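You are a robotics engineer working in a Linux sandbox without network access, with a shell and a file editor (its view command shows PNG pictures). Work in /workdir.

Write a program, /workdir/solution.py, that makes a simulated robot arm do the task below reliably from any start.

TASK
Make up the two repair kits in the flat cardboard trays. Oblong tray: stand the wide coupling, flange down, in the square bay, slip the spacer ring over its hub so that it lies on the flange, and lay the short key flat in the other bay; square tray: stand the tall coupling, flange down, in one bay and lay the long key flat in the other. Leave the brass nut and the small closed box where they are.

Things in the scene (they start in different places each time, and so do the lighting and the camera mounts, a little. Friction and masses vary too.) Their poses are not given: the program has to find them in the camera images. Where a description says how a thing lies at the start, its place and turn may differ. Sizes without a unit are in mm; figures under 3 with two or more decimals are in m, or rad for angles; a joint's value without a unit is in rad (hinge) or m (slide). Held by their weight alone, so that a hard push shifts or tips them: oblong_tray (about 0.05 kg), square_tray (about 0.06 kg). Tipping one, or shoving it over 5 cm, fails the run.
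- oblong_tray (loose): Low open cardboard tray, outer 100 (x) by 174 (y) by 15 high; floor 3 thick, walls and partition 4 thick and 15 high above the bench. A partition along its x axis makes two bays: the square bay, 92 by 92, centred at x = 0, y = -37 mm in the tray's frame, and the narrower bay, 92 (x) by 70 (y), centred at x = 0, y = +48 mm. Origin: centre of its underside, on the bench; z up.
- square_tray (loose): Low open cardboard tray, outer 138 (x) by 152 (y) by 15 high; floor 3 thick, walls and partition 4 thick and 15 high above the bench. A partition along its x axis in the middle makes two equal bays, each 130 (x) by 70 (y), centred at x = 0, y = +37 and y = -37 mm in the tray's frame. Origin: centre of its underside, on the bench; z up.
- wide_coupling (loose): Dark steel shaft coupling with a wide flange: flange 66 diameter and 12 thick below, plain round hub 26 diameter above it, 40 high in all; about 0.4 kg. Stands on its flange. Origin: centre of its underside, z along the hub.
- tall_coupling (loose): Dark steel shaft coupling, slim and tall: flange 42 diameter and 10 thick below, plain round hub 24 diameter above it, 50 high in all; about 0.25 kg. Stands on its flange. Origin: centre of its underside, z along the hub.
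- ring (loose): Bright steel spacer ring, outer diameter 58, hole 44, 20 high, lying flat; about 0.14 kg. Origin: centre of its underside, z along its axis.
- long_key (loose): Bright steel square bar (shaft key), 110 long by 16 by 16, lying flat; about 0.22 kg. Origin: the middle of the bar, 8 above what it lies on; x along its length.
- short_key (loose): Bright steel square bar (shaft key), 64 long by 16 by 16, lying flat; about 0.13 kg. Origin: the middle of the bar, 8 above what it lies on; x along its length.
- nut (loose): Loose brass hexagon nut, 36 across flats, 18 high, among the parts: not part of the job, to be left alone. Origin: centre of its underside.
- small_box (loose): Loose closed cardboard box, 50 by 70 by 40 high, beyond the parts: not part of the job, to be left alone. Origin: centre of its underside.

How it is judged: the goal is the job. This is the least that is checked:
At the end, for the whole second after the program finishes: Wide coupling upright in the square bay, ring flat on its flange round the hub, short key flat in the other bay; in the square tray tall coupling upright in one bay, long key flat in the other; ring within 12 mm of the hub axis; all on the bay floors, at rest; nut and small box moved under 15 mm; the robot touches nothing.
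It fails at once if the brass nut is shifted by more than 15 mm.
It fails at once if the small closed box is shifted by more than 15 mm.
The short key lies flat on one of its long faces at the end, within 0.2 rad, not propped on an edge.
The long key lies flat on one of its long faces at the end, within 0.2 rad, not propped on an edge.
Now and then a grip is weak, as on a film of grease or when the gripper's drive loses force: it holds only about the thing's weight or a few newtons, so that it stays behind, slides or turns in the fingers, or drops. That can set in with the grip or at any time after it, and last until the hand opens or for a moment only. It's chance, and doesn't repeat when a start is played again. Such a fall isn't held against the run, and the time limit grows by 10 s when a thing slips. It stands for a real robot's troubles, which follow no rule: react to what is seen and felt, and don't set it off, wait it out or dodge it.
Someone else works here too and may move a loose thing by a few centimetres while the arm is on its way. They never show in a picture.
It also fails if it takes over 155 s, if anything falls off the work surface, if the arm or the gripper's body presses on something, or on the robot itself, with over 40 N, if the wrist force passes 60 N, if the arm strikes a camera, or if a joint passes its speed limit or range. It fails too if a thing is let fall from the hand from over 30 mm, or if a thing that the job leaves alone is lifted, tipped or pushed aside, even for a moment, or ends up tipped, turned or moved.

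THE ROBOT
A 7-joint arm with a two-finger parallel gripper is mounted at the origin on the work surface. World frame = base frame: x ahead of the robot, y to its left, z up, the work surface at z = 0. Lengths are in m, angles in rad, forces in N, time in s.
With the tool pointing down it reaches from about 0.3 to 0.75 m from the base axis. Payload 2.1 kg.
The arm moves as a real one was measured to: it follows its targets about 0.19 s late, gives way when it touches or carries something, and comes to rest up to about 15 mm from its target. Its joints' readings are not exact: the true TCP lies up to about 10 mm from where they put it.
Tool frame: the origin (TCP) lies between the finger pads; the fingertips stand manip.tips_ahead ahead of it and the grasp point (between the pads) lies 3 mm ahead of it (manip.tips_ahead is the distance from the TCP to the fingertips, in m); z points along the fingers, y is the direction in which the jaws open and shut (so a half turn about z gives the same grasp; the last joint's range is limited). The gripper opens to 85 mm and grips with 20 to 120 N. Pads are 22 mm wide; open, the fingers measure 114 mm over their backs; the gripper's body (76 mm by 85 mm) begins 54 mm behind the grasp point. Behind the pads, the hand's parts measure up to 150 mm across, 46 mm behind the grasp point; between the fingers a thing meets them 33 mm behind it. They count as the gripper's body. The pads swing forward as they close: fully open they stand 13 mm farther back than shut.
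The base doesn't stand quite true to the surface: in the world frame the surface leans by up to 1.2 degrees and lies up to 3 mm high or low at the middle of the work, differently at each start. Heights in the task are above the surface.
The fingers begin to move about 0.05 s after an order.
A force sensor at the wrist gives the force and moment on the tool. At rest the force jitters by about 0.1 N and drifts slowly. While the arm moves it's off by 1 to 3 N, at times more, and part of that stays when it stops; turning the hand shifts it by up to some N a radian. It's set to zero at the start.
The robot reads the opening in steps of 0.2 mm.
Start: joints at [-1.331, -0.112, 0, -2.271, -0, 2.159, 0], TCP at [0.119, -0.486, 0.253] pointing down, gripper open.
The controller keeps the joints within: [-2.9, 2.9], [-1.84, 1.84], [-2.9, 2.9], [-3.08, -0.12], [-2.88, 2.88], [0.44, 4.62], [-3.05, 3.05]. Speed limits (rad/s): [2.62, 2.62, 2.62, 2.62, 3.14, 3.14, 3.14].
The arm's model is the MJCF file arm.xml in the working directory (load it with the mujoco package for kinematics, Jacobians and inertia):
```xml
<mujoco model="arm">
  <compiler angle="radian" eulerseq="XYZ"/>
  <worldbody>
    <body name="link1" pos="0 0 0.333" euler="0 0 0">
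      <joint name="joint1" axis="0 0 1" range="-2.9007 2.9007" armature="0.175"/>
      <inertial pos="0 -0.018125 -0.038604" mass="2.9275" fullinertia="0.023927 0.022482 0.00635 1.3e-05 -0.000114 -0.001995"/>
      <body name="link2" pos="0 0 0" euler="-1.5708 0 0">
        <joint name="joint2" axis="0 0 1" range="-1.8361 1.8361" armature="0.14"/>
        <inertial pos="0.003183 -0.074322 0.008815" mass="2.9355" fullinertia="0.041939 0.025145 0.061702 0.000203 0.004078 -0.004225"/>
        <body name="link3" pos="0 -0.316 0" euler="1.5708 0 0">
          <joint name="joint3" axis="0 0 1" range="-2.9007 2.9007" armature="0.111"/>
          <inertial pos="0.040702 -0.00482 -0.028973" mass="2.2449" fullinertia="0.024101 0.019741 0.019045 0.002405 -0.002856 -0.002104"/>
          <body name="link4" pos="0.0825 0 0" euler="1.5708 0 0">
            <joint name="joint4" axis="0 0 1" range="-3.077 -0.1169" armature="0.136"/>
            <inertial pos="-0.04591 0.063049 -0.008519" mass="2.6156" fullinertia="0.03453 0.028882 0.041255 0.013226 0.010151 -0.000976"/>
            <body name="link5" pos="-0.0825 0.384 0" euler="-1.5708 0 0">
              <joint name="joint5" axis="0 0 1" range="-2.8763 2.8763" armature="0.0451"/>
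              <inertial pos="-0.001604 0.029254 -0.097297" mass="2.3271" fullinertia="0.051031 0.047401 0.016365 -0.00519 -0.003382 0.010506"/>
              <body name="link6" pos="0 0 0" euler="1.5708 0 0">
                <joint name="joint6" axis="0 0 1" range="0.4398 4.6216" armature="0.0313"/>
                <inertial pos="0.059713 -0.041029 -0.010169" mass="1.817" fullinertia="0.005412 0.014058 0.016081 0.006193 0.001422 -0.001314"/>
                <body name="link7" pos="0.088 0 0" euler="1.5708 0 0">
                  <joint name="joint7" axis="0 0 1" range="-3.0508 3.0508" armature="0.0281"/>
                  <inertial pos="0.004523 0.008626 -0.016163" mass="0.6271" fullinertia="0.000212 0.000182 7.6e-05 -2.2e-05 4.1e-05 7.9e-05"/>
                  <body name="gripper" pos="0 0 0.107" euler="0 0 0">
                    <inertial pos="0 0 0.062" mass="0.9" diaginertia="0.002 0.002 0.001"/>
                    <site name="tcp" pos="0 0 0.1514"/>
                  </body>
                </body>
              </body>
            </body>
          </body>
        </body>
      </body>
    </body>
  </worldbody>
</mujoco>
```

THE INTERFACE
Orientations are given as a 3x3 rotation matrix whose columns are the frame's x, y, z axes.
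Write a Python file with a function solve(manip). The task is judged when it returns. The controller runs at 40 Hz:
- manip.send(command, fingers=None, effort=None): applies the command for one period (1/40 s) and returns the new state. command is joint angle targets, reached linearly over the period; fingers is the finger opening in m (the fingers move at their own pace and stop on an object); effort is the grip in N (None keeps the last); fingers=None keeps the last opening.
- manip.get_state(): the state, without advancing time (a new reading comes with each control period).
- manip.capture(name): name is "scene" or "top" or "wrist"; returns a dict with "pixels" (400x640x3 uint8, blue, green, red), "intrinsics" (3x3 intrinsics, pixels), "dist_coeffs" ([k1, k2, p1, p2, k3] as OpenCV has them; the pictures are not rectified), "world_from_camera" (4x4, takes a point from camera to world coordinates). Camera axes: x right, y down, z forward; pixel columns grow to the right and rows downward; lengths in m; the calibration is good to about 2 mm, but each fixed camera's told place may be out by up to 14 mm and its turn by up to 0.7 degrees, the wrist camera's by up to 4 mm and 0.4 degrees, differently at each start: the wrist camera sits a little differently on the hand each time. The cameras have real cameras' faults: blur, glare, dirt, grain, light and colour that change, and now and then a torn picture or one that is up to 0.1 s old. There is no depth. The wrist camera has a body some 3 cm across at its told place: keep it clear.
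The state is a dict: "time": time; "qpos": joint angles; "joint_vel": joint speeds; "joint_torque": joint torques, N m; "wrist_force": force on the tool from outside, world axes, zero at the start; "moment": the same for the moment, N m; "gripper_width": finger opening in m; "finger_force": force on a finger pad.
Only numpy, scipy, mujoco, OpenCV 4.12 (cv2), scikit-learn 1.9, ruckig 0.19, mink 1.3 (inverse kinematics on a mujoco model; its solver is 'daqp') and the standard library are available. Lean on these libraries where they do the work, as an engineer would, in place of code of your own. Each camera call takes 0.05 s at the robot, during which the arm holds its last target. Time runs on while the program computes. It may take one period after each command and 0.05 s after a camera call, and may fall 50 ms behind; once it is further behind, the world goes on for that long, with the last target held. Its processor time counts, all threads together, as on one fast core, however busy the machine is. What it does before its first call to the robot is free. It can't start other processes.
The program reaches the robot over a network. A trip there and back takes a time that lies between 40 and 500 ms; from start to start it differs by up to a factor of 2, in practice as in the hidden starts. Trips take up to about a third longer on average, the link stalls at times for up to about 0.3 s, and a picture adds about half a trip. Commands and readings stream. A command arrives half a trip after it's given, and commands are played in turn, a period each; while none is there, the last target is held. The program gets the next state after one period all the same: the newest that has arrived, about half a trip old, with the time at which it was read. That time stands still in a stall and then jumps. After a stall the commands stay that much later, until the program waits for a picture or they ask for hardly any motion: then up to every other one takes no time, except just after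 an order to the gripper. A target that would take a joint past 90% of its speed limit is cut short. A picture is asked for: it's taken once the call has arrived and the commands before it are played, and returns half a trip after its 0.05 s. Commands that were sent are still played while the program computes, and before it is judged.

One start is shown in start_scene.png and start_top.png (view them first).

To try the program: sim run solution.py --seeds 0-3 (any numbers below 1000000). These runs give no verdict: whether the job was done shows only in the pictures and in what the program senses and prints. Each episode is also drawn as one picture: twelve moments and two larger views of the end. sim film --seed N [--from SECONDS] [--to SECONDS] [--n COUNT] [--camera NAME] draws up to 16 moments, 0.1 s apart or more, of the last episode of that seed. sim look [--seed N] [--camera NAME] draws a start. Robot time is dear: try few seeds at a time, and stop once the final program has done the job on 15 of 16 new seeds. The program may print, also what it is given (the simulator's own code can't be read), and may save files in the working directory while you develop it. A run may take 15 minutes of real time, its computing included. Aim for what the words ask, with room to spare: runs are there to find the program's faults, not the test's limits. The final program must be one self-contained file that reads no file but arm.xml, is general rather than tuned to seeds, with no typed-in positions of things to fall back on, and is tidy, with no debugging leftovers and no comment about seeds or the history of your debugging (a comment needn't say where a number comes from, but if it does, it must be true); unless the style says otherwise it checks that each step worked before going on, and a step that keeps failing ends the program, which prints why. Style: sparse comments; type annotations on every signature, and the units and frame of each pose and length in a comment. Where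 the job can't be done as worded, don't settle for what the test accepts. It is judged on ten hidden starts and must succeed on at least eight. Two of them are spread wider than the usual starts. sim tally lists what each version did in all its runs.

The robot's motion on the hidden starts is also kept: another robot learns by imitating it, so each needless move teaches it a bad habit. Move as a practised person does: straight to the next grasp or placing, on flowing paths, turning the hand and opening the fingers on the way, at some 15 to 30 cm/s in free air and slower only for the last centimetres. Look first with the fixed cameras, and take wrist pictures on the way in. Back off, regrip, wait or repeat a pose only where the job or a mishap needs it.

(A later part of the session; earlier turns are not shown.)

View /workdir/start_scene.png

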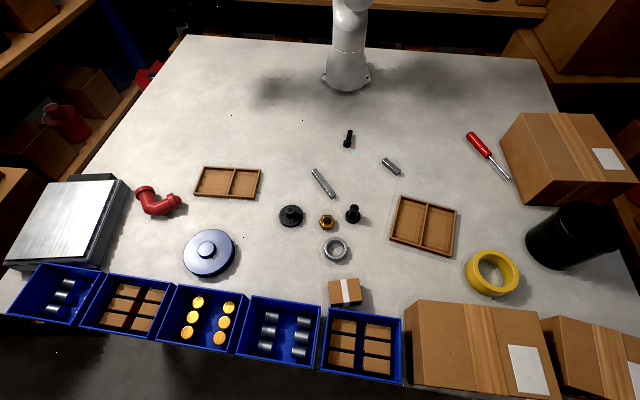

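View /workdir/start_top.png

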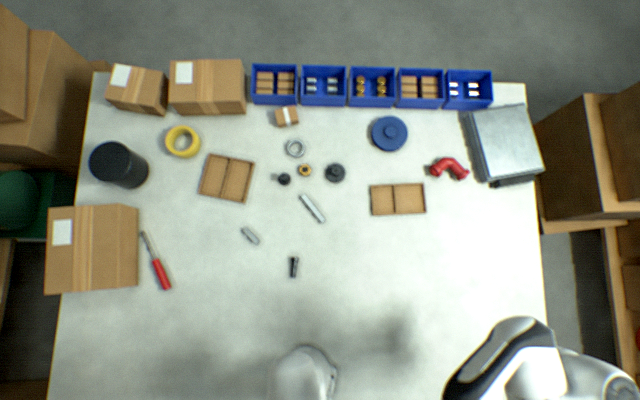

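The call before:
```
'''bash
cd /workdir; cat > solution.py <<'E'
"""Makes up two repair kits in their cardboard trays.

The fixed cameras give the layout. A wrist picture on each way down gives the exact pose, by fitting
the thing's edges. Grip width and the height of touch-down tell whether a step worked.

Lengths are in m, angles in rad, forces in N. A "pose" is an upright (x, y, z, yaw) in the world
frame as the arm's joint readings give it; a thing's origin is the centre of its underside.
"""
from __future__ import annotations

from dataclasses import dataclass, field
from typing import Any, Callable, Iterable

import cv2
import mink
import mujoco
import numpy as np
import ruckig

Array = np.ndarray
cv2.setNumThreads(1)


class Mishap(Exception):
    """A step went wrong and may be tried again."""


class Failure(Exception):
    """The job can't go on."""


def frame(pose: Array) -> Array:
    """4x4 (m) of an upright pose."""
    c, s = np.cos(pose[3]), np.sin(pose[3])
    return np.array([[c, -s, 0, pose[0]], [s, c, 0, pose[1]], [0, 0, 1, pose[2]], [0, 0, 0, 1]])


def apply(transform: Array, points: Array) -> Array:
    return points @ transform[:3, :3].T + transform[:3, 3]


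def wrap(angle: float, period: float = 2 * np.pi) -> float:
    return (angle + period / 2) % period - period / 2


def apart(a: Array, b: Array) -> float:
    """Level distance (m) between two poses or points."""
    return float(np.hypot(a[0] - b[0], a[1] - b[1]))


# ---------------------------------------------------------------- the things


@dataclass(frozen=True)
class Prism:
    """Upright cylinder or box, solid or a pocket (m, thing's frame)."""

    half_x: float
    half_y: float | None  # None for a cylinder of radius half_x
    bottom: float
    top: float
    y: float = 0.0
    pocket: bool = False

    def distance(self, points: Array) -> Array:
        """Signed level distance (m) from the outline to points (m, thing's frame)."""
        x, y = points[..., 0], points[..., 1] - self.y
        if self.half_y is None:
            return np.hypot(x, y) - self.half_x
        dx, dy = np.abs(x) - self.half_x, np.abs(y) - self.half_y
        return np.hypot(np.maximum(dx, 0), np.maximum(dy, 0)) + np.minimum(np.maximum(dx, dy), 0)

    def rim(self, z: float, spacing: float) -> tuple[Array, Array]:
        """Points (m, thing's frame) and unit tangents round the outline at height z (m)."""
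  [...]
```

        doubt += np.clip(darkness[(gap > 0.014) & (gap < 0.026)].mean() - 0.08, 0, 0.3)
        if shape.finish == "bright":
            doubt += np.clip(1.4 * (darkness[gap < 0].mean() - 0.52), 0, 0.4)
        return float(doubt)

    def clutter(self, known: dict[Shape, Array]) -> Array:
        """Points (m, world) on the tops of all other things."""
        mask = self.tinted | (self.darkness > 0.7)
        for shape, pose in known.items():
            mask &= shape.gap(pose, self.spots) > 0.014
        return self.spots[cv2.morphologyEx(mask.astype(np.uint8), cv2.MORPH_OPEN, np.ones((3, 3))) > 0] + [0, 0, CLUTTER_HEIGHT]


class Bench:
    """The bench's height as the joint readings have it: a Gaussian process of a gently warped plane."""

    def __init__(self) -> None:
        self.samples = np.empty((0, 4))  # x, y, z (m, world) and z's standard error (m)

    @staticmethod
    def kernel(a: Array, b: Array) -> Array:
        squares = ((a[:, None] - b[None]) ** 2).sum(axis=2)
        return 0.012 ** 2 + 0.015 ** 2 * (a - [0.5, 0]) @ (b - [0.5, 0]).T + 0.0015 ** 2 * np.exp(-squares / 0.08)

    def add(self, point: Array, error: float) -> None:
        self.samples = np.vstack([self.samples, np.r_[point[:3], error]])

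    def height(self, point: Array) -> float:
        """z (m, world) of the bench under a point or pose."""
        xy, z, error = self.samples[:, :2], self.samples[:, 2], self.samples[:, 3]
        weights = np.linalg.solve(self.kernel(xy, xy) + np.diag(error ** 2), z)
        return float(self.kernel(point[None, :2], xy)[0] @ weights)


# ---------------------------------------------------------------- the arm

PERIOD = 0.025  # s
DOWN = np.diag([1.0, -1.0, -1.0, 1.0])  # the tool's frame in the frame of its upright pose
# The servo as identified from its readings: springs and dampers at the flange and in the joints.
FLANGE_STIFFNESS, FLANGE_DAMPING = np.repeat([400.0, 15.0], 3), np.repeat([37.0, 2.0], 3)
JOINT_STIFFNESS = np.array([40.0, 30.0, 50.0, 25.0, 35.0, 25.0, 10.0])
JOINT_DAMPING = np.array([5.2, 7.2, 5.0, 5.45, 3.0, 2.0, 1.2])
JOINT_FRICTION = np.array([0.76, 1.07, 0.6, 0.74, 0.5, 0.785, 0.35])  # N m
JOINT_BIAS = np.array([-0.16, -0.11, 0.0, -0.64, 0.0, -0.165, 0.03])  # N m
COASTING = 0.17  # s, time constant with which the arm runs out when the commands pause


class Axes:
    """Jerk-limited motion of some coordinates (m or rad) to a goal that may change at any time."""

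    def __init__(self, position: Array) -> None:
        n = len(position)
        self.generator, self.input, self.output = ruckig.Ruckig(n, PERIOD), ruckig.InputParameter(n), ruckig.OutputParameter(n)
        self.input.synchronization = ruckig.Synchronization.Phase
        self.input.current_position = position.tolist()
        self.aim(position, np.ones(n), np.ones(n))

    @property
    def position(self) -> Array:
        return np.array(self.input.current_position)

    @property
    def velocity(self) -> Array:
        return np.array(self.input.current_velocity)

    def aim(self, goal: Array, speed: Array, acceleration: Array) -> None:
        self.input.target_position = goal.tolist()
        self.input.max_velocity = speed.tolist()
        self.input.max_acceleration = acceleration.tolist()
        self.input.max_jerk = (6 * acceleration).tolist()
        trajectory = ruckig.Trajectory(len(goal))
        self.generator.calculate(self.input, trajectory)
        self.remaining = trajectory.duration  # s

    def step(self) -> None:
        self.generator.update(self.input, self.output)
        self.output.pass_to_input(self.input)
        self.remaining = max(self.output.trajectory.duration - self.output.time, 0.0)

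    def coast(self, seconds: float) -> None:
        kept = np.exp(-seconds / COASTING)
        self.input.current_position = (self.position + self.velocity * COASTING * (1 - kept)).tolist()
        self.input.current_velocity = (self.velocity * kept).tolist()
        self.input.current_acceleration = [0.0] * len(self.position)


class Arm:
    """Moves the TCP, pointing down, with level travel and height as separate, overlapping motions."""

    def __init__(self, manip: Any) -> None:
        self.manip = manip
        self.model = mujoco.MjModel.from_xml_path("arm.xml")
        self.model.opt.gravity[:] = 0
        self.model.opt.disableflags |= mujoco.mjtDisableBit.mjDSBL_CONSTRAINT
        self.data = mujoco.MjData(self.model)
        self.reference = mink.Configuration(self.model)
        self.tasks = [mink.FrameTask("tcp", "site", 1.0, 0.5), mink.PostureTask(self.model, [0, 0, 0.05, 0, 0, 0, 0])]
        self.tasks[1].set_target(np.zeros(7))
        self.state = manip.get_state()
        self.reference.update(self.state["qpos"])
        start = self.measured()
        self.level, self.vertical = Axes(start[[0, 1, 3]]), Axes(start[[2]])
        self.joints, self.joint_speeds = self.solve_joints(), np.zeros(7)
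        self.opening = 0.085  # m, as ordered
        self.load = self.borne = 0.0  # kg in the hand, and the share of it that is fed forward so far
        self.watch: Callable[[], None] | None = None

    def tips_ahead(self, width: float) -> float:
        """Distance (m) from the TCP to the fingertips at an opening (m)."""
        return self.manip.tips_ahead - 0.013 * (max(width, 0.0) / 0.085) ** 2.5

    @property
    def pose(self) -> Array:
        """The TCP's planned pose."""
        x, y, yaw = self.level.position
        return np.array([x, y, self.vertical.position[0], yaw])

    def tool(self) -> Array:
        """World from tool (4x4, m) as last read."""
        self.data.qpos[:] = self.state["qpos"]
        mujoco.mj_kinematics(self.model, self.data)
        return np.vstack([np.c_[self.data.site_xmat[0].reshape(3, 3), self.data.site_xpos[0]], [0, 0, 0, 1]])

    def measured(self) -> Array:
        """The TCP's pose as last read."""
        tool = self.tool()
        return np.r_[tool[:3, 3], np.arctan2(tool[1, 0], tool[0, 0])]

    def solve_joints(self) -> Array:
        self.tasks[0].set_target(mink.SE3.from_matrix(frame(self.pose) @ DOWN))
        for _ in range(2):
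            self.reference.integrate_inplace(mink.solve_ik(self.reference, self.tasks, 1.0, "daqp", 1e-6), 1.0)
        return self.reference.q.copy()

    def lead(self, joints: Array, speeds: Array, accelerations: Array) -> Array:
        """How far (rad) the targets must lead the joints for the servo's springs to supply the torque."""
        self.data.qpos[:], self.data.qvel[:], self.data.qacc[:] = joints, speeds, accelerations
        mujoco.mj_inverse(self.model, self.data)
        jacobian = np.zeros((6, 7))
        mujoco.mj_jacBody(self.model, self.data, jacobian[:3], jacobian[3:], self.model.body("gripper").id)
        torque = self.data.qfrc_inverse + JOINT_DAMPING * speeds + jacobian.T @ (FLANGE_DAMPING * (jacobian @ speeds))
        torque += JOINT_FRICTION * np.tanh(speeds / 0.008) + JOINT_BIAS + jacobian[2] * 9.81 * self.borne
        return np.linalg.solve(jacobian.T * FLANGE_STIFFNESS @ jacobian + np.diag(JOINT_STIFFNESS), torque)

    def tick(self) -> None:
        self.level.step()
        self.vertical.step()
        self.borne += np.clip(self.load - self.borne, -0.06, 0.06)
        joints = self.solve_joints()
        speeds = (joints - self.joints) / PERIOD
        lead = self.lead(joints, speeds, (speeds - self.joint_speeds) / PERIOD)
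        self.joints, self.joint_speeds = joints, speeds
        self.state = self.manip.send(joints + lead, self.opening, 50.0)
        if self.watch:
            self.watch()

    def until(self, done: Callable[[], bool], seconds: float = 10.0) -> bool:
        for _ in range(round(seconds / PERIOD)):
            if done():
                return True
            self.tick()
        return done()

    def steer(self, goal: Array, speed: float = 0.29) -> None:
        """Heads for the x, y and yaw of a pose at up to speed (m/s)."""
        way = goal[:2] - self.pose[:2]
        shares = np.maximum(np.abs(way) / (np.linalg.norm(way) + 1e-9), 0.3)
        self.level.aim(goal[[0, 1, 3]], np.r_[speed * shares, 1.2], np.r_[0.8 * shares, 3.0])

    def climb(self, z: float, speed: float = 0.2) -> None:
        """Heads for the height z (m, world) at up to speed (m/s)."""
        self.vertical.aim(np.array([z]), np.array([speed]), np.array([0.8]))

    def brake(self) -> None:
        vx, vy, turning = self.level.velocity
        self.steer(self.pose + 0.28 * np.array([vx, vy, 0, turning]))

    def still(self) -> bool:
        """Whether the plan has ended and the readings show the arm at rest."""
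        return self.level.remaining + self.vertical.remaining == 0 and np.abs(self.state["joint_vel"]).max() < 0.03

    def capture(self, camera: str) -> View:
        before = self.state["time"]
        shot = self.manip.capture(camera)
        self.state = self.manip.get_state()
        for axes in (self.level, self.vertical):
            axes.coast(self.state["time"] - before + 0.05)
        joints = self.solve_joints()
        self.joint_speeds *= np.exp(-(self.state["time"] - before + 0.05) / COASTING)
        self.joints = joints
        return View(shot)


# ---------------------------------------------------------------- the job

LOOK_GAP = 0.045  # m from the hand or its load down to the top of what it photographs
PASS_GAP = 0.022  # m kept above things in travel
FINGER_BACK = 0.0145  # m from a pad's face to the finger's back


class Kitting:
    def __init__(self, manip: Any) -> None:
        self.arm = Arm(manip)
        self.bench = Bench()
        self.poses: dict[Shape, Array] = {}  # z is counted from the bench
        self.unseen: set[Shape] = set()  # known from the fixed cameras only
        self.drifts: list[Array] = []  # m, world xy: wrist camera's finding less the fixed cameras'
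        self.clutter = np.empty((0, 3))  # m, world xy and height above the bench
        self.bays: dict[Shape, tuple[Shape, Prism]] = {}
        self.placed: list[Shape] = []
        self.held: Shape | None = None
        self.in_hand = np.zeros(3)  # the held part's shift along x and z (m, TCP's upright frame) and pitch (rad)
        self.camera_from_told = np.eye(4)  # m
        self.camera_from_tool = np.eye(4)  # m

    # ------------------------------------------------------------ looking

    def survey(self) -> None:
        for _ in range(3):
            survey = Survey([self.arm.capture("scene"), self.arm.capture("top")])
            self.poses = survey.trays()
            self.poses |= survey.parts(SMALL, self.poses)
            missing = [s.name for s in (*TRAYS, *GRIPS) if s not in self.poses]
            if not missing:
                break
        else:
            raise Failure(f"the fixed cameras don't show: {', '.join(missing)}")
        self.clutter, self.unseen = survey.clutter(self.poses), set(self.poses)
        square = self.poses[SQUARE]
        near, far = sorted(SQUARE.prisms[1:], key=lambda b: apart(apply(frame(square), np.array([0, b.y, 0])), self.poses[LONG]))
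        self.bays = {WIDE: (OBLONG, OBLONG.prisms[1]), RING: (OBLONG, OBLONG.prisms[1]), SHORT: (OBLONG, OBLONG.prisms[2]),
                     TALL: (SQUARE, far), LONG: (SQUARE, near)}

    def calibrate(self) -> None:
        """Finds the wrist camera's true place on the hand from the outlines of the open pads."""
        view, tool = self.arm.capture("wrist"), self.arm.tool()
        width = self.arm.state["gripper_width"]
        sides = np.array([[[-0.0105, 0, 0], [0.0105, 0, 0]], [[0.0105, 0, 0], [0.0105, 0, -0.025]],
                          [[-0.0105, 0, 0], [-0.0105, 0.006, 0]]]) + [0, width / 2, self.arm.tips_ahead(width)]
        sides = np.vstack([sides, sides * [1, -1, 1]])
        points = np.vstack([np.linspace(a, b, 14)[2:-2] for a, b in sides])
        tangents = np.repeat(sides[:, 1] - sides[:, 0], 10, axis=0)
        tangents /= np.linalg.norm(tangents, axis=1, keepdims=True)
        shift, _, found = view.fit((points, tangents), lambda v: tool @ frame(np.r_[v, 0]), np.zeros(3),
                                   np.full(3, 0.004), (1, 0, 0), (8, 8, 6, 4, 3, 2, 1.5))
        if found < 0.3 or np.linalg.norm(shift) > 0.009:
            shift = np.zeros(3)
        true = tool @ frame(np.r_[-shift, 0]) @ np.linalg.inv(tool) @ view.pose
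        self.camera_from_told = np.linalg.inv(view.pose) @ true
        self.camera_from_tool = np.linalg.inv(true) @ tool

    def look(self) -> tuple[View, Plan]:
        """A wrist picture with the fingers and their load masked out."""
        view = self.arm.capture("wrist")
        view.pose = view.pose @ self.camera_from_told
        tool = view.pose @ self.camera_from_tool
        width = self.arm.state["gripper_width"]
        pad, tip = width / 2, self.arm.tips_ahead(width)
        finger = [(0.011, pad, tip), (0.011, pad + 0.008, tip), (0.011, pad + 0.017, tip - 0.016), (0.013, pad - 0.002, tip - 0.05),
                  (0.014, pad + 0.020, tip - 0.05)]
        linkage = [(0.016, pad + 0.008, tip - 0.034), (0.016, pad + 0.036, tip - 0.040), (0.016, 0.075, -0.07), (0.02, 0.0, -0.06)]
        for corners in (finger, linkage):
            for side in (1, -1):
                view.hide(apply(tool, np.vstack([np.array(corners) * [x, side, 1] for x in (1, -1)])))
        if self.held:
            self.measure_load(view, tool)
            view.hide(apply(tool @ DOWN @ self.load_frame(self.in_hand), np.vstack([self.held.foot, self.held.crest])))
        centre = apply(tool, np.array([-0.02, 0, 0]))
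        return view, Plan(view, centre[:2] - 0.19, centre[:2] + 0.19, self.bench.height(centre) + 0.01, 0.0015)

    def load_frame(self, in_hand: Array) -> Array:
        """The held part's frame (4x4, m) in the TCP's upright frame; it pitches about the pads."""
        pivot = frame(np.array([0, 0, 0.006 - self.arm.tips_ahead(GRIPS[self.held].width), 0]))
        turn = np.eye(4)
        turn[:3, :3] = cv2.Rodrigues(np.array([0.0, in_hand[2], 0.0]))[0]
        return pivot @ turn @ frame(np.array([in_hand[0], 0, in_hand[1] - pivot[2, 3], 0]))

    def measure_load(self, view: View, tool: Array) -> None:
        def place(values: Array) -> Array:
            return tool @ DOWN @ self.load_frame(values)

        edges = self.held.edges(apply(np.linalg.inv(place(self.in_hand)), view.eye), 60)
        self.load_fit = view.fit(edges, place, self.in_hand, np.array([0.004, 0.002, 0.02]), (1, 0.7, 0.3))

    def locate(self, view: View, plan: Plan, shape: Shape, radius: float) -> bool:
        """Updates a thing's pose if the wrist picture shows it within radius (m) of where it was."""
        old = self.poses[shape]
        start = old + [0, 0, self.bench.height(old), 0]
        shifts = disc(radius, 0.003)
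        cost = 0.1 * np.hypot(*shifts.T) / 0.06
        spots = old[:3] + np.c_[shifts, np.zeros(len(shifts))]
        if shape not in TRAYS:
            for other, pose in self.poses.items():
                if other not in (shape, self.held, *TRAYS) and apart(pose, old) > 0.02:
                    cost += 0.3 * (other.gap(pose, spots) < 0.01)
        turns = np.linspace(-0.35, 0.35, 11) if shape in TRAYS else np.arange(-12, 12) * np.pi / 24
        pose = search([plan], shape, start, shifts, turns, cost)[1]
        score, pose = search([plan], shape, pose, disc(0.003, 0.001), (turns[1] - turns[0]) * np.linspace(-0.6, 0.6, 5))
        mix = (0.4, 1, 0.3) if shape in TRAYS else (1, 0.7, 0.3)
        edges = shape.edges(apply(np.linalg.inv(frame(pose)), view.eye), 100 if shape in TRAYS else 60)
        pose, errors, found = view.fit(edges, frame, pose, np.array([0.01, 0.01, 0.01, 0.1 if shape.period else 1e-4]), mix,
                                       (5, 4, 3, 2, 1.5, 1.5))
        self.last = shape, score, pose.copy(), errors, found, edges
        if score < 0.25:
            return False
        self.bench.add(pose[:3] - [0, 0, old[2]], float(np.hypot(errors[2], 0.001 if shape in TRAYS else 0.002)))
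        middle = pose[:3] + [0, 0, 0.01]
        ray = middle - view.eye
        pose[:2] += ray[:2] / ray[2] * (self.bench.height(pose) + old[2] - pose[2])
        pose[2] = old[2]
        self.poses[shape] = pose
        self.follow(shape, old, pose)
        return True

    def follow(self, shape: Shape, old: Array, new: Array) -> None:
        """Carries a thing's correction over to its contents, or to what the wrist camera hasn't seen."""
        for part in self.placed:
            if self.bays[part][0] is shape:
                at = self.poses[part]
                self.poses[part] = np.r_[apply(frame(new) @ np.linalg.inv(frame(old)), at[:3]), at[3] + new[3] - old[3]]
        if shape in self.unseen:
            self.unseen.remove(shape)
            before = np.median(self.drifts, axis=0) if self.drifts else np.zeros(2)
            self.drifts.append(before + (new - old)[:2])
            change = np.median(self.drifts, axis=0) - before
            self.clutter[:, :2] += change
            for other in self.unseen:
                self.poses[other][:2] += change

    # ------------------------------------------------------------ planning

    def obstacles(self, but: Shape | None = None) -> Array:
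        """Points on the things' upper rims (m, world xy and height above the bench)."""
        return np.vstack([self.clutter] + [apply(frame(p), s.crest) for s, p in self.poses.items() if s not in (but, self.held)])

    def clearance(self, points: Array, grasp: Array, opening: float) -> float:
        """Level room (m) between obstacle points and the fingers whose tips are at the pose grasp."""
        x, y, up = apply(np.linalg.inv(frame(grasp)), points).T
        dx = np.abs(x) - np.interp(up, [0.03, 0.04], [0.012, 0.02])
        dy = np.abs(y) - opening / 2 - np.interp(up, [0, 0.012, 0.03, 0.04], [0.009, FINGER_BACK, FINGER_BACK, 0.033])
        room = np.hypot(np.maximum(dx, 0), np.maximum(dy, 0)) + np.minimum(np.maximum(dx, dy), 0)
        return float(room[up > -0.004].min(initial=0.05))

    def plan_grasp(self, part: Shape) -> tuple[Array, float, float]:
        """The fingertips' pose (z from the bench), the opening (m) and the room left (m)."""
        grip, pose, now = GRIPS[part], self.poses[part], self.arm.pose[3]
        points = self.obstacles(part)
        points = points[np.hypot(*(points[:, :2] - pose[:2]).T) < 0.11]
        bearing = np.arctan2(pose[1], pose[0])
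        if part.period:
            yaws, slides = now + wrap(pose[3] - now, np.pi) + np.array([-np.pi, 0, np.pi]), np.array([0, -0.3, 0.3]) * part.reach
        else:
            yaws, slides = now + np.arange(-18, 19) * np.pi / 18, np.zeros(1)
        options = []
        for yaw in yaws[np.abs(yaws - bearing) < 2.3]:
            effort = 0.5 * abs(yaw - now) + 0.5 * abs(self.plan_release(part, yaw)[3] - yaw) + 0.6 * (yaw - bearing) ** 2
            for slide in slides:
                grasp = np.r_[pose[:2] + slide * np.array([np.cos(yaw), np.sin(yaw)]), pose[2] + grip.tips, yaw]
                room = self.clearance(points, grasp, grip.opening)
                narrower = np.clip(0.008 - room, 0, 0.012)
                room = self.clearance(points, grasp, grip.opening - narrower) if narrower else room
                cost = effort + 40 * abs(slide) + 40 * narrower + 100 * max(0.014 - room, 0) + 600 * max(0.004 - room, 0)
                options.append((cost, grasp, grip.opening - narrower, room))
        return min(options, key=lambda o: o[0])[1:]

    def plan_release(self, part: Shape, yaw: float) -> Array:
        """Where the part's underside belongs (z from the bench), for a hand that comes at yaw (rad)."""
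        tray, bay = self.bays[part]
        spot = apply(frame(self.poses[tray]), np.array([0, bay.y, FLOOR]))
        if part is RING and WIDE in self.placed:
            spot = self.poses[WIDE][:3] + [0, 0, WIDE.prisms[0].top]
        bearing = np.arctan2(spot[1], spot[0])
        if not part.period:
            return np.r_[spot, np.clip(yaw, bearing - 1.0, bearing + 1.0)]
        yaws = bearing + wrap(self.poses[tray][3] - bearing, np.pi) + np.array([-np.pi, 0, np.pi])
        return np.r_[spot, min(yaws[np.abs(yaws - bearing) < 1.9], key=lambda y: abs(y - yaw))]

    def next_part(self) -> Shape:
        """The first part in the kits' order that the fingers can get at, else the one with most room."""
        ready = [p for p in GRIPS if p not in self.placed and (p is not RING or WIDE in self.placed)]
        rooms = {}
        for part in ready:
            rooms[part] = self.plan_grasp(part)[2]
            if rooms[part] > 0.005:
                return part
        return max(rooms, key=rooms.get)

    # ------------------------------------------------------------ moving

    def hang(self) -> float:
        """How far (m) the hand or its load reaches below the TCP."""
        if self.held:
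            return float(-apply(self.load_frame(self.in_hand), self.held.foot)[:, 2].min())
        return self.arm.tips_ahead(min(self.arm.opening, self.arm.state["gripper_width"]))

    def skyline(self, start: Array, end: Array, radius: float) -> float:
        """Height (m above the bench) of the tallest thing within radius (m) of the way between two poses."""
        points, way = self.obstacles(), (end - start)[:2]
        offsets = points[:, :2] - start[:2]
        share = np.clip(offsets @ way / (way @ way + 1e-9), 0, 1)
        return float(points[np.hypot(*(offsets - np.outer(share, way)).T) < radius, 2].max(initial=0.0))

    def approach(self, goal: Array, opening: float) -> None:
        """Rises, crosses and sinks until the hand's lowest point passes goal (a pose, z from the bench)."""
        arm, start = self.arm, self.arm.pose
        here, there = self.bench.height(start), self.bench.height(goal)
        reach = 0.045 + (self.held.reach if self.held else 0.03)
        cruise = max(self.skyline(start, goal, reach) + PASS_GAP + max(here, there), there + goal[2] + 0.012)
        free = here + self.skyline(start, start, reach) + 0.002
        hang = self.hang() if self.held else arm.tips_ahead(opening)
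        arm.climb(cruise + hang, 0.22 if start[2] < cruise + hang else 0.1)
        arm.until(lambda: arm.pose[2] + 0.15 * arm.vertical.velocity[0] >= min(free, cruise - 0.005) + self.hang())
        arm.steer(goal)
        arm.until(lambda: arm.pose[2] >= min(free + 0.005, cruise - 0.005) + hang)
        arm.opening = opening
        level = there + goal[2] + hang
        arm.until(lambda: arm.level.remaining <= 0.12 + (arm.pose[2] - level) / 0.07)
        arm.climb(level - 0.015, 0.07)
        arm.until(lambda: arm.level.remaining < PERIOD and arm.pose[2] <= level + 0.004)

    def descend(self, goal: Array, gate: float, speed: float) -> bool:
        """Takes the TCP down to goal, passing gate (m, world z) only once it's in line; False if it bumps.

        The last centimetre is covered at speed (m/s).
        """
        arm = self.arm
        rest = arm.state["wrist_force"][2]

        def bumped() -> bool:
            return arm.state["wrist_force"][2] - rest > 12.0

        arm.steer(goal, 0.15)
        if arm.level.remaining > 0.15 + (arm.pose[2] - gate) / 0.11:
            arm.climb(min(gate, arm.pose[2]), 0.07)
            arm.until(lambda: arm.level.remaining < 0.2)
        arm.climb(goal[2], 0.11)
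        arm.until(lambda: bumped() or arm.pose[2] < goal[2] + 0.022)
        arm.climb(goal[2], speed)
        arm.until(lambda: bumped() or arm.vertical.remaining == 0)
        if bumped():
            arm.climb(arm.measured()[2] - 0.003)
            arm.until(arm.still, 1.5)
            return False
        return True

    def close(self) -> float:
        """Shuts the fingers and gives the width (m) at which they stop."""
        arm, start = self.arm, self.arm.state["gripper_width"]
        arm.opening = 0.0
        readings: dict[float, float] = {}

        def stopped() -> bool:
            readings[arm.state["time"]] = arm.state["gripper_width"]
            last = list(readings.values())[-3:]
            return len(last) == 3 and last[-1] < start - 0.002 and np.ptp(last) < 0.0005

        arm.until(stopped, 2.0)
        return arm.state["gripper_width"]

    def let_go(self) -> None:
        arm, width = self.arm, self.arm.state["gripper_width"]
        arm.watch, arm.load, self.held = None, 0.0, None
        arm.opening = min(width + 0.016, 0.085)
        if not arm.until(lambda: arm.state["gripper_width"] > min(width + 0.005, 0.083), 3.0):
            raise Failure("the fingers don't open")

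    def check_load(self) -> None:
        if abs(self.arm.state["gripper_width"] - GRIPS[self.held].width) > 0.006:
            part, at = self.held, self.arm.measured()
            self.poses[part] = np.r_[at[:2], 0.0, at[3]]
            self.arm.watch, self.arm.load, self.held = None, 0.0, None
            self.arm.brake()
            raise Mishap(f"the {part.name} slipped out")

    # ------------------------------------------------------------ steps

    def pick(self, part: Shape, radius: float) -> None:
        arm, grip = self.arm, GRIPS[part]
        grasp, opening, _ = self.plan_grasp(part)
        self.approach(np.r_[grasp[:2], self.poses[part][2] + max(part.height, 0.03) + LOOK_GAP, grasp[3]], opening)
        view, plan = self.look()
        if not self.locate(view, plan, part, radius):
            raise Mishap(f"the wrist camera doesn't show the {part.name}")
        if NUT in self.poses and apart(self.poses[NUT], self.poses[part]) < 0.11:
            self.locate(view, plan, NUT, 0.04)
        grasp, arm.opening, _ = self.plan_grasp(part)
        bench = self.bench.height(grasp)
        goal = grasp + [0, 0, bench + arm.tips_ahead(grip.width), 0]
        gate = bench + self.skyline(arm.pose, grasp, 0.05) + 0.008 + arm.tips_ahead(arm.opening)
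        if not self.descend(goal, gate, 0.08):
            raise Mishap(f"the fingers bumped on the way to the {part.name}")
        width = self.close()
        if abs(width - grip.width) > 0.004:
            self.let_go()
            raise Mishap(f"the fingers closed to {width * 1000:.0f} mm on the {part.name}")
        offset = apply(np.linalg.inv(frame(arm.measured())), self.poses[part][:3] + [0, 0, bench])
        self.held, self.in_hand = part, np.array([offset[0], offset[2], 0.0])
        arm.load, arm.watch = grip.mass, self.check_load

    def hand_pose(self, spot: Array) -> Array:
        """The TCP's pose that puts the held part's underside at spot (a pose, z from the bench)."""
        along = self.load_frame(self.in_hand)[0, 3]
        return spot + [-along * np.cos(spot[3]), -along * np.sin(spot[3]), self.bench.height(spot) - self.in_hand[1], 0]

    def place(self, part: Shape) -> None:
        arm, tray = self.arm, self.bays[part][0]
        spot = self.plan_release(part, arm.pose[3])
        rim = FLOOR + WIDE.height if part is RING else WALL
        self.approach(np.r_[self.hand_pose(spot)[:2], rim + LOOK_GAP, spot[3]], 0.0)
        view, plan = self.look()
        if not self.locate(view, plan, tray, 0.06):
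            raise Failure(f"the wrist camera doesn't show the {tray.name}")
        if part is RING:
            self.locate(view, plan, WIDE, 0.02)
        spot = self.plan_release(part, arm.pose[3])
        goal = self.hand_pose(spot)
        self.descend(goal - [0, 0, 0.003, 0], self.bench.height(spot) + rim + 0.008 + self.hang(), 0.045)
        arm.until(arm.still, 1.0)
        self.touch = arm.measured() - goal
        self.let_go()
        self.poses[part] = spot
        self.placed.append(part)

    def run(self) -> None:
        self.calibrate()
        self.survey()
        tries = dict.fromkeys(GRIPS, 0)
        while len(self.placed) < len(GRIPS):
            part = self.next_part()
            try:
                self.pick(part, 0.1 if tries[part] else 0.06)
                self.place(part)
            except Mishap as mishap:
                tries[part] += 1
                if tries[part] > 4:
                    raise Failure(f"{mishap}, again and again") from None
                print(f"Trying again: {mishap}.")
        self.arm.climb(self.arm.pose[2] + 0.1)
        self.arm.until(self.arm.still, 2.0)


def solve(manip: Any) -> None:
    try:
        Kitting(manip).run()
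        print("Both kits are made up.")
    except Failure as failure:
        print(f"Stopped: {failure}.")
E
cat > dev/hook.py <<'E'


# ---- instrumentation
import pickle, uuid, time as _t, copy
class Rec:
    def __init__(s,m): s.m=m;s.tips_ahead=m.tips_ahead;s.log=[];s.pics=[];s.arm=None
    def get_state(s): return s.m.get_state()
    def send(s,q,w=None,e=None):
        w=TAMPER(s,w)
        st=s.m.send(q,w,e);s.log.append((K.arm.pose,np.array(q),st,K.arm.joints,w,K.arm.borne));return st
    def capture(s,n):
        c=s.m.capture(n);c=dict(c);c['name']=n;c['state']=s.m.get_state();c['i']=len(s.log);s.pics.append(c);return c
def TAMPER(s,w): return w
EV=[]
def now(): return K.arm.state['time']
_loc=Kitting.locate
def locate(self,view,plan,shape,radius,*a,**k):
    old=self.poses[shape].copy();t=_t.process_time();pre=dict(poses={s.name:p.copy() for s,p in self.poses.items()},bench=self.bench.samples.copy(),held=self.held and self.held.name,in_hand=self.in_hand.copy(),placed=[s.name for s in self.placed],told=self.camera_from_told,tool=self.camera_from_tool,radius=radius)
    FIT.clear();SR.clear();r=_loc(self,view,plan,shape,radius,*a,**k);t=_t.process_time()-t
    if FIT:
        (pose,err,found),edges,body=FIT[-1];score=SR[-1][0]
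        EV.append(dict(kind='loc',shape=shape.name,pic=len(R.pics)-1,uv=view.project(apply(body,edges[0])),clear=np.packbits(view.clear),ok=r,score=score,found=found,pre=pre,pose=pose))
        print(f'{now():5.1f} {shape.name[:6]:6} {int(bool(r))} s{score:.2f} f{found:.2f} d{(self.poses[shape]-old)[:2]*1e3} z{(pose[2]-old[2])*1e3:.1f}±{err[2]*1e3:.1f} gp{self.bench.height(pose)*1e3:.1f} {t*1e3:.0f}ms')
    return r
Kitting.locate=locate
FIT=[];SR=[]
_fit=View.fit
def fit(self,edges,place,*a,**k):
    r=_fit(self,edges,place,*a,**k);FIT.append(((r[0].copy(),r[1],r[2]),edges,place(r[0])));return r
View.fit=fit
_s=search
def search(*a,**k):
    r=_s(*a,**k);SR.append(r);return r
_ml=Kitting.measure_load
def ml(self,view,tool):
    old=self.in_hand.copy();FIT.clear();_ml(self,view,tool)
    (v,err,found),edges,body=max(FIT,key=lambda f:f[0][2])
    EV.append(dict(kind='load',shape=self.held.name,pic=len(R.pics)-1,uv=view.project(apply(body,edges[0]))))
    print(f'      load d{(v-old)*1e3} f{found:.2f} used{(self.in_hand-old)*1e3}')
Kitting.measure_load=ml
_de=Kitting.descend
def de(self,goal,*a):
    self._goal=goal;return _de(self,goal,*a)
Kitting.descend=de
def err(self):
    e=self.arm.measured()-self._goal;e[3]=wrap(e[3]);return e*1e3
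_cl=Kitting.close
def cl(self):
    w=_cl(self);print(f'{now():5.1f} close w{w*1e3:.1f} e{err(self)} F{self.arm.state["finger_force"]:.0f}');return w
Kitting.close=cl
_lg=Kitting.let_go
def lg(self):
    print(f'{now():5.1f} open e{err(self)}');_lg(self)
Kitting.let_go=lg
_init=Kitting.__init__
def init(self,m):
    global K;K=self;_init(self,m)
Kitting.__init__=init
_solve=solve
def solve(manip):
    global R
    np.set_printoptions(precision=1,suppress=True,floatmode='fixed')
    R=Rec(manip)
    try:
        _solve(R)
        for n in('wrist','scene','top'):R.capture(n)
    finally:
        u=uuid.uuid4().hex[:6];print('ID',u)
        pickle.dump((R.log,R.pics,EV),open('data/tmp_%s.pkl'%u,'wb'))
E
cat > dev/go.sh <<'E'
cd /workdir; cat solution.py dev/hook.py $2 > dev/dbg.py; sim run dev/dbg.py --seeds $1 | python dev/ren.py r
E
cat > dev/t2.py <<'E'
import sys,pickle,glob,time;sys.path.insert(0,'.')
from solution import *
fs=sorted(glob.glob(sys.argv[1] if len(sys.argv)>1 else 'data/f_*'));rows=[]
for f in fs:
    p=pickle.load(open(f,'rb'));t=time.process_time()
    if isinstance(p,tuple):p=p[1]
    p=[c for c in p if c['name']!='wrist']
    import solution;O={};a0=solution.assign
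    solution.assign=lambda o:(O.update(o),a0(o))[1]
    V=[View(c) for c in p[:2]];S=Survey(V);found=S.trays();found|=S.parts(SMALL,found);cl=S.clutter(found);dt=time.process_time()-t
    solution.assign=a0;opt=O
    txt=''
    for s,pose in found.items():
        sc=[a for a,b in opt[s] if b is pose][0]
        alt=[a for a,b in opt[s] if not any(overlap(s,b,o,q) for o,q in found.items())]
        txt+=f' {s.name[:4]} {sc:.2f}/{max(alt,default=0):.2f}'
    print(f[7:10],f'{dt:.2f}',txt)
    im=cv2.resize(p[0]['pixels'],None,fx=1.2,fy=1.2)
    for a in V[0].project(cl*[1,1,0.2])*1.2:cv2.circle(im,tuple(a.astype(int)),0,(255,0,255))
    for s,pose in found.items():
        uv=V[0].project(apply(frame(pose),s.foot))*1.2
        cv2.putText(im,s.name[:2]+(f'{np.degrees(wrap(pose[3])):.0f}' if s is OBLONG else ''),tuple(uv.mean(0).astype(int)+[10,-8]),0,0.4,(0,0,255))
        for a in uv[::2]:cv2.circle(im,tuple(a.astype(int)),0,(0,255,0))
    rows.append(im[120:380,150:630])
while len(rows)%4:rows.append(rows[0]*0)
cv2.imwrite('pics/a.png',np.vstack([np.hstack(rows[i:i+4]) for i in range(0,len(rows),4)]))
E
OMP_NUM_THREADS=1 python dev/t2.py
```

View /workdir/pics/a.png

```text
000 0.80  oblo 0.60/0.39 squa 0.84/0.36 wide 0.74/-0.65 ring 0.64/0.00 shor 0.63/0.30 tall 0.75/0.27 long 0.53/0.29 nut 0.76/0.08
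001 0.82  oblo 0.86/0.41 squa 0.83/0.38 wide 0.84/0.00 ring 0.64/0.00 shor 0.66/0.33 tall 0.69/0.00 long 0.71/0.25 nut 0.82/0.05
002 0.80  oblo 0.79/0.33 squa 0.74/0.22 wide 0.72/0.00 ring 0.58/0.00 shor 0.63/0.20 tall 0.65/0.00 long 0.65/0.19 nut 0.79/-0.11
003 0.96  oblo 0.83/0.34 squa 0.79/0.35 wide 0.67/0.00 ring 0.60/0.00 shor 0.58/0.33 tall 0.59/0.24 long 0.67/0.28 nut 0.83/0.00
004 1.07  oblo 0.79/0.39 squa 0.77/0.35 wide 0.74/0.00 ring 0.62/0.00 shor 0.60/0.22 tall 0.77/0.00 long 0.61/0.40 nut 0.83/-0.03
005 0.82  oblo 0.82/0.36 squa 0.77/0.31 wide 0.81/0.00 ring 0.65/0.00 shor 0.57/0.21 tall 0.78/0.00 long 0.70/0.20 nut 0.85/0.13
006 0.73  oblo 0.77/0.35 squa 0.71/0.35 wide 0.77/0.00 ring 0.44/0.00 shor 0.45/0.42 tall 0.73/0.00 long 0.42/0.41 nut 0.77/0.06
007 0.93  oblo 0.78/0.33 squa 0.77/0.33 wide 0.78/0.00 ring 0.67/0.00 shor 0.67/0.39 tall 0.76/0.00 long 0.87/0.27 nut 0.83/-0.51
008 0.91  oblo 0.82/0.36 squa 0.84/0.37 wide 0.84/-0.49 ring 0.56/0.00 shor 0.58/0.28 tall 0.79/0.21 long 0.61/0.32 nut 0.86/-0.50
009 0.77  oblo 0.75/0.32 squa 0.77/0.31 wide 0.71/0.00 ring 0.58/0.00 shor 0.51/0.25 tall 0.76/0.00 long 0.60/0.28 nut 0.76/0.10
010 0.84  oblo 0.77/0.42 squa 0.87/0.40 wide 0.81/0.05 ring 0.67/0.00 shor 0.66/0.26 tall 0.77/0.00 long 0.59/0.22 nut 0.81/0.10
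011 0.87  oblo 0.76/0.36 squa 0.78/0.36 wide 0.80/0.00 ring 0.59/0.00 shor 0.62/0.23 tall 0.78/0.00 long 0.61/0.32 nut 0.87/-0.17
012 0.79  oblo 0.82/0.34 squa 0.79/0.34 wide 0.84/0.00 ring 0.60/0.00 shor 0.58/0.29 tall 0.74/0.29 long 0.57/0.31 nut 0.79/0.24
013 0.76  oblo 0.75/0.27 squa 0.72/0.25 wide 0.73/0.00 ring 0.60/0.00 shor 0.60/0.29 tall 0.74/0.30 long 0.64/0.17 nut 0.82/-0.00
014 0.80  oblo 0.74/0.34 squa 0.72/0.33 wide 0.76/0.00 ring 0.62/0.00 shor 0.66/0.29 tall 0.78/0.00 long 0.56/0.28 nut 0.83/0.03
015 0.80  oblo 0.81/0.36 squa 0.78/0.35 wide 0.77/0.00 ring 0.58/0.00 shor 0.69/0.26 tall 0.75/0.00 long 0.73/0.25 nut 0.86/0.06
016 0.75  oblo 0.78/0.30 squa 0.78/0.32 wide 0.76/0.00 ring 0.62/0.00 shor 0.60/0.26 tall 0.73/0.25 long 0.57/0.21 nut 0.79/0.01
017 0.89  oblo 0.85/0.40 squa 0.87/0.37 wide 0.86/0.11 ring 0.71/0.00 shor 0.74/0.32 tall 0.75/0.00 long 0.68/0.37 nut 0.80/0.16
018 0.86  oblo 0.78/0.37 squa 0.81/0.38 wide 0.77/0.00 ring 0.58/0.00 shor 0.57/0.23 tall 0.76/0.00 long 0.49/0.28 nut 0.84/-0.21
019 0.81  oblo 0.84/0.36 squa 0.86/0.34 wide 0.81/-0.64 ring 0.60/-0.59 shor 0.65/0.27 tall 0.75/0.30 long 0.67/0.24 nut 0.82/0.15
020 1.00  oblo 0.76/0.20 squa 0.70/0.25 wide 0.84/-0.66 ring 0.58/0.00 shor 0.65/0.30 tall 0.76/0.25 long 0.51/0.13 nut 0.87/-0.11
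021 0.83  oblo 0.81/0.35 squa 0.71/0.34 wide 0.75/-0.15 ring 0.68/-0.55 shor 0.70/0.36 tall 0.74/-0.20 long 0.75/0.38 nut 0.72/0.00
022 0.90  oblo 0.77/0.37 squa 0.77/0.37 wide 0.64/0.00 ring 0.64/0.00 shor 0.54/0.42 tall 0.65/0.00 long 0.77/0.45 nut 0.85/-0.60
023 0.90  oblo 0.79/0.35 squa 0.79/0.34 wide 0.80/-0.13 ring 0.67/0.00 shor 0.68/0.30 tall 0.76/0.00 long 0.68/0.09 nut 0.81/0.03
```

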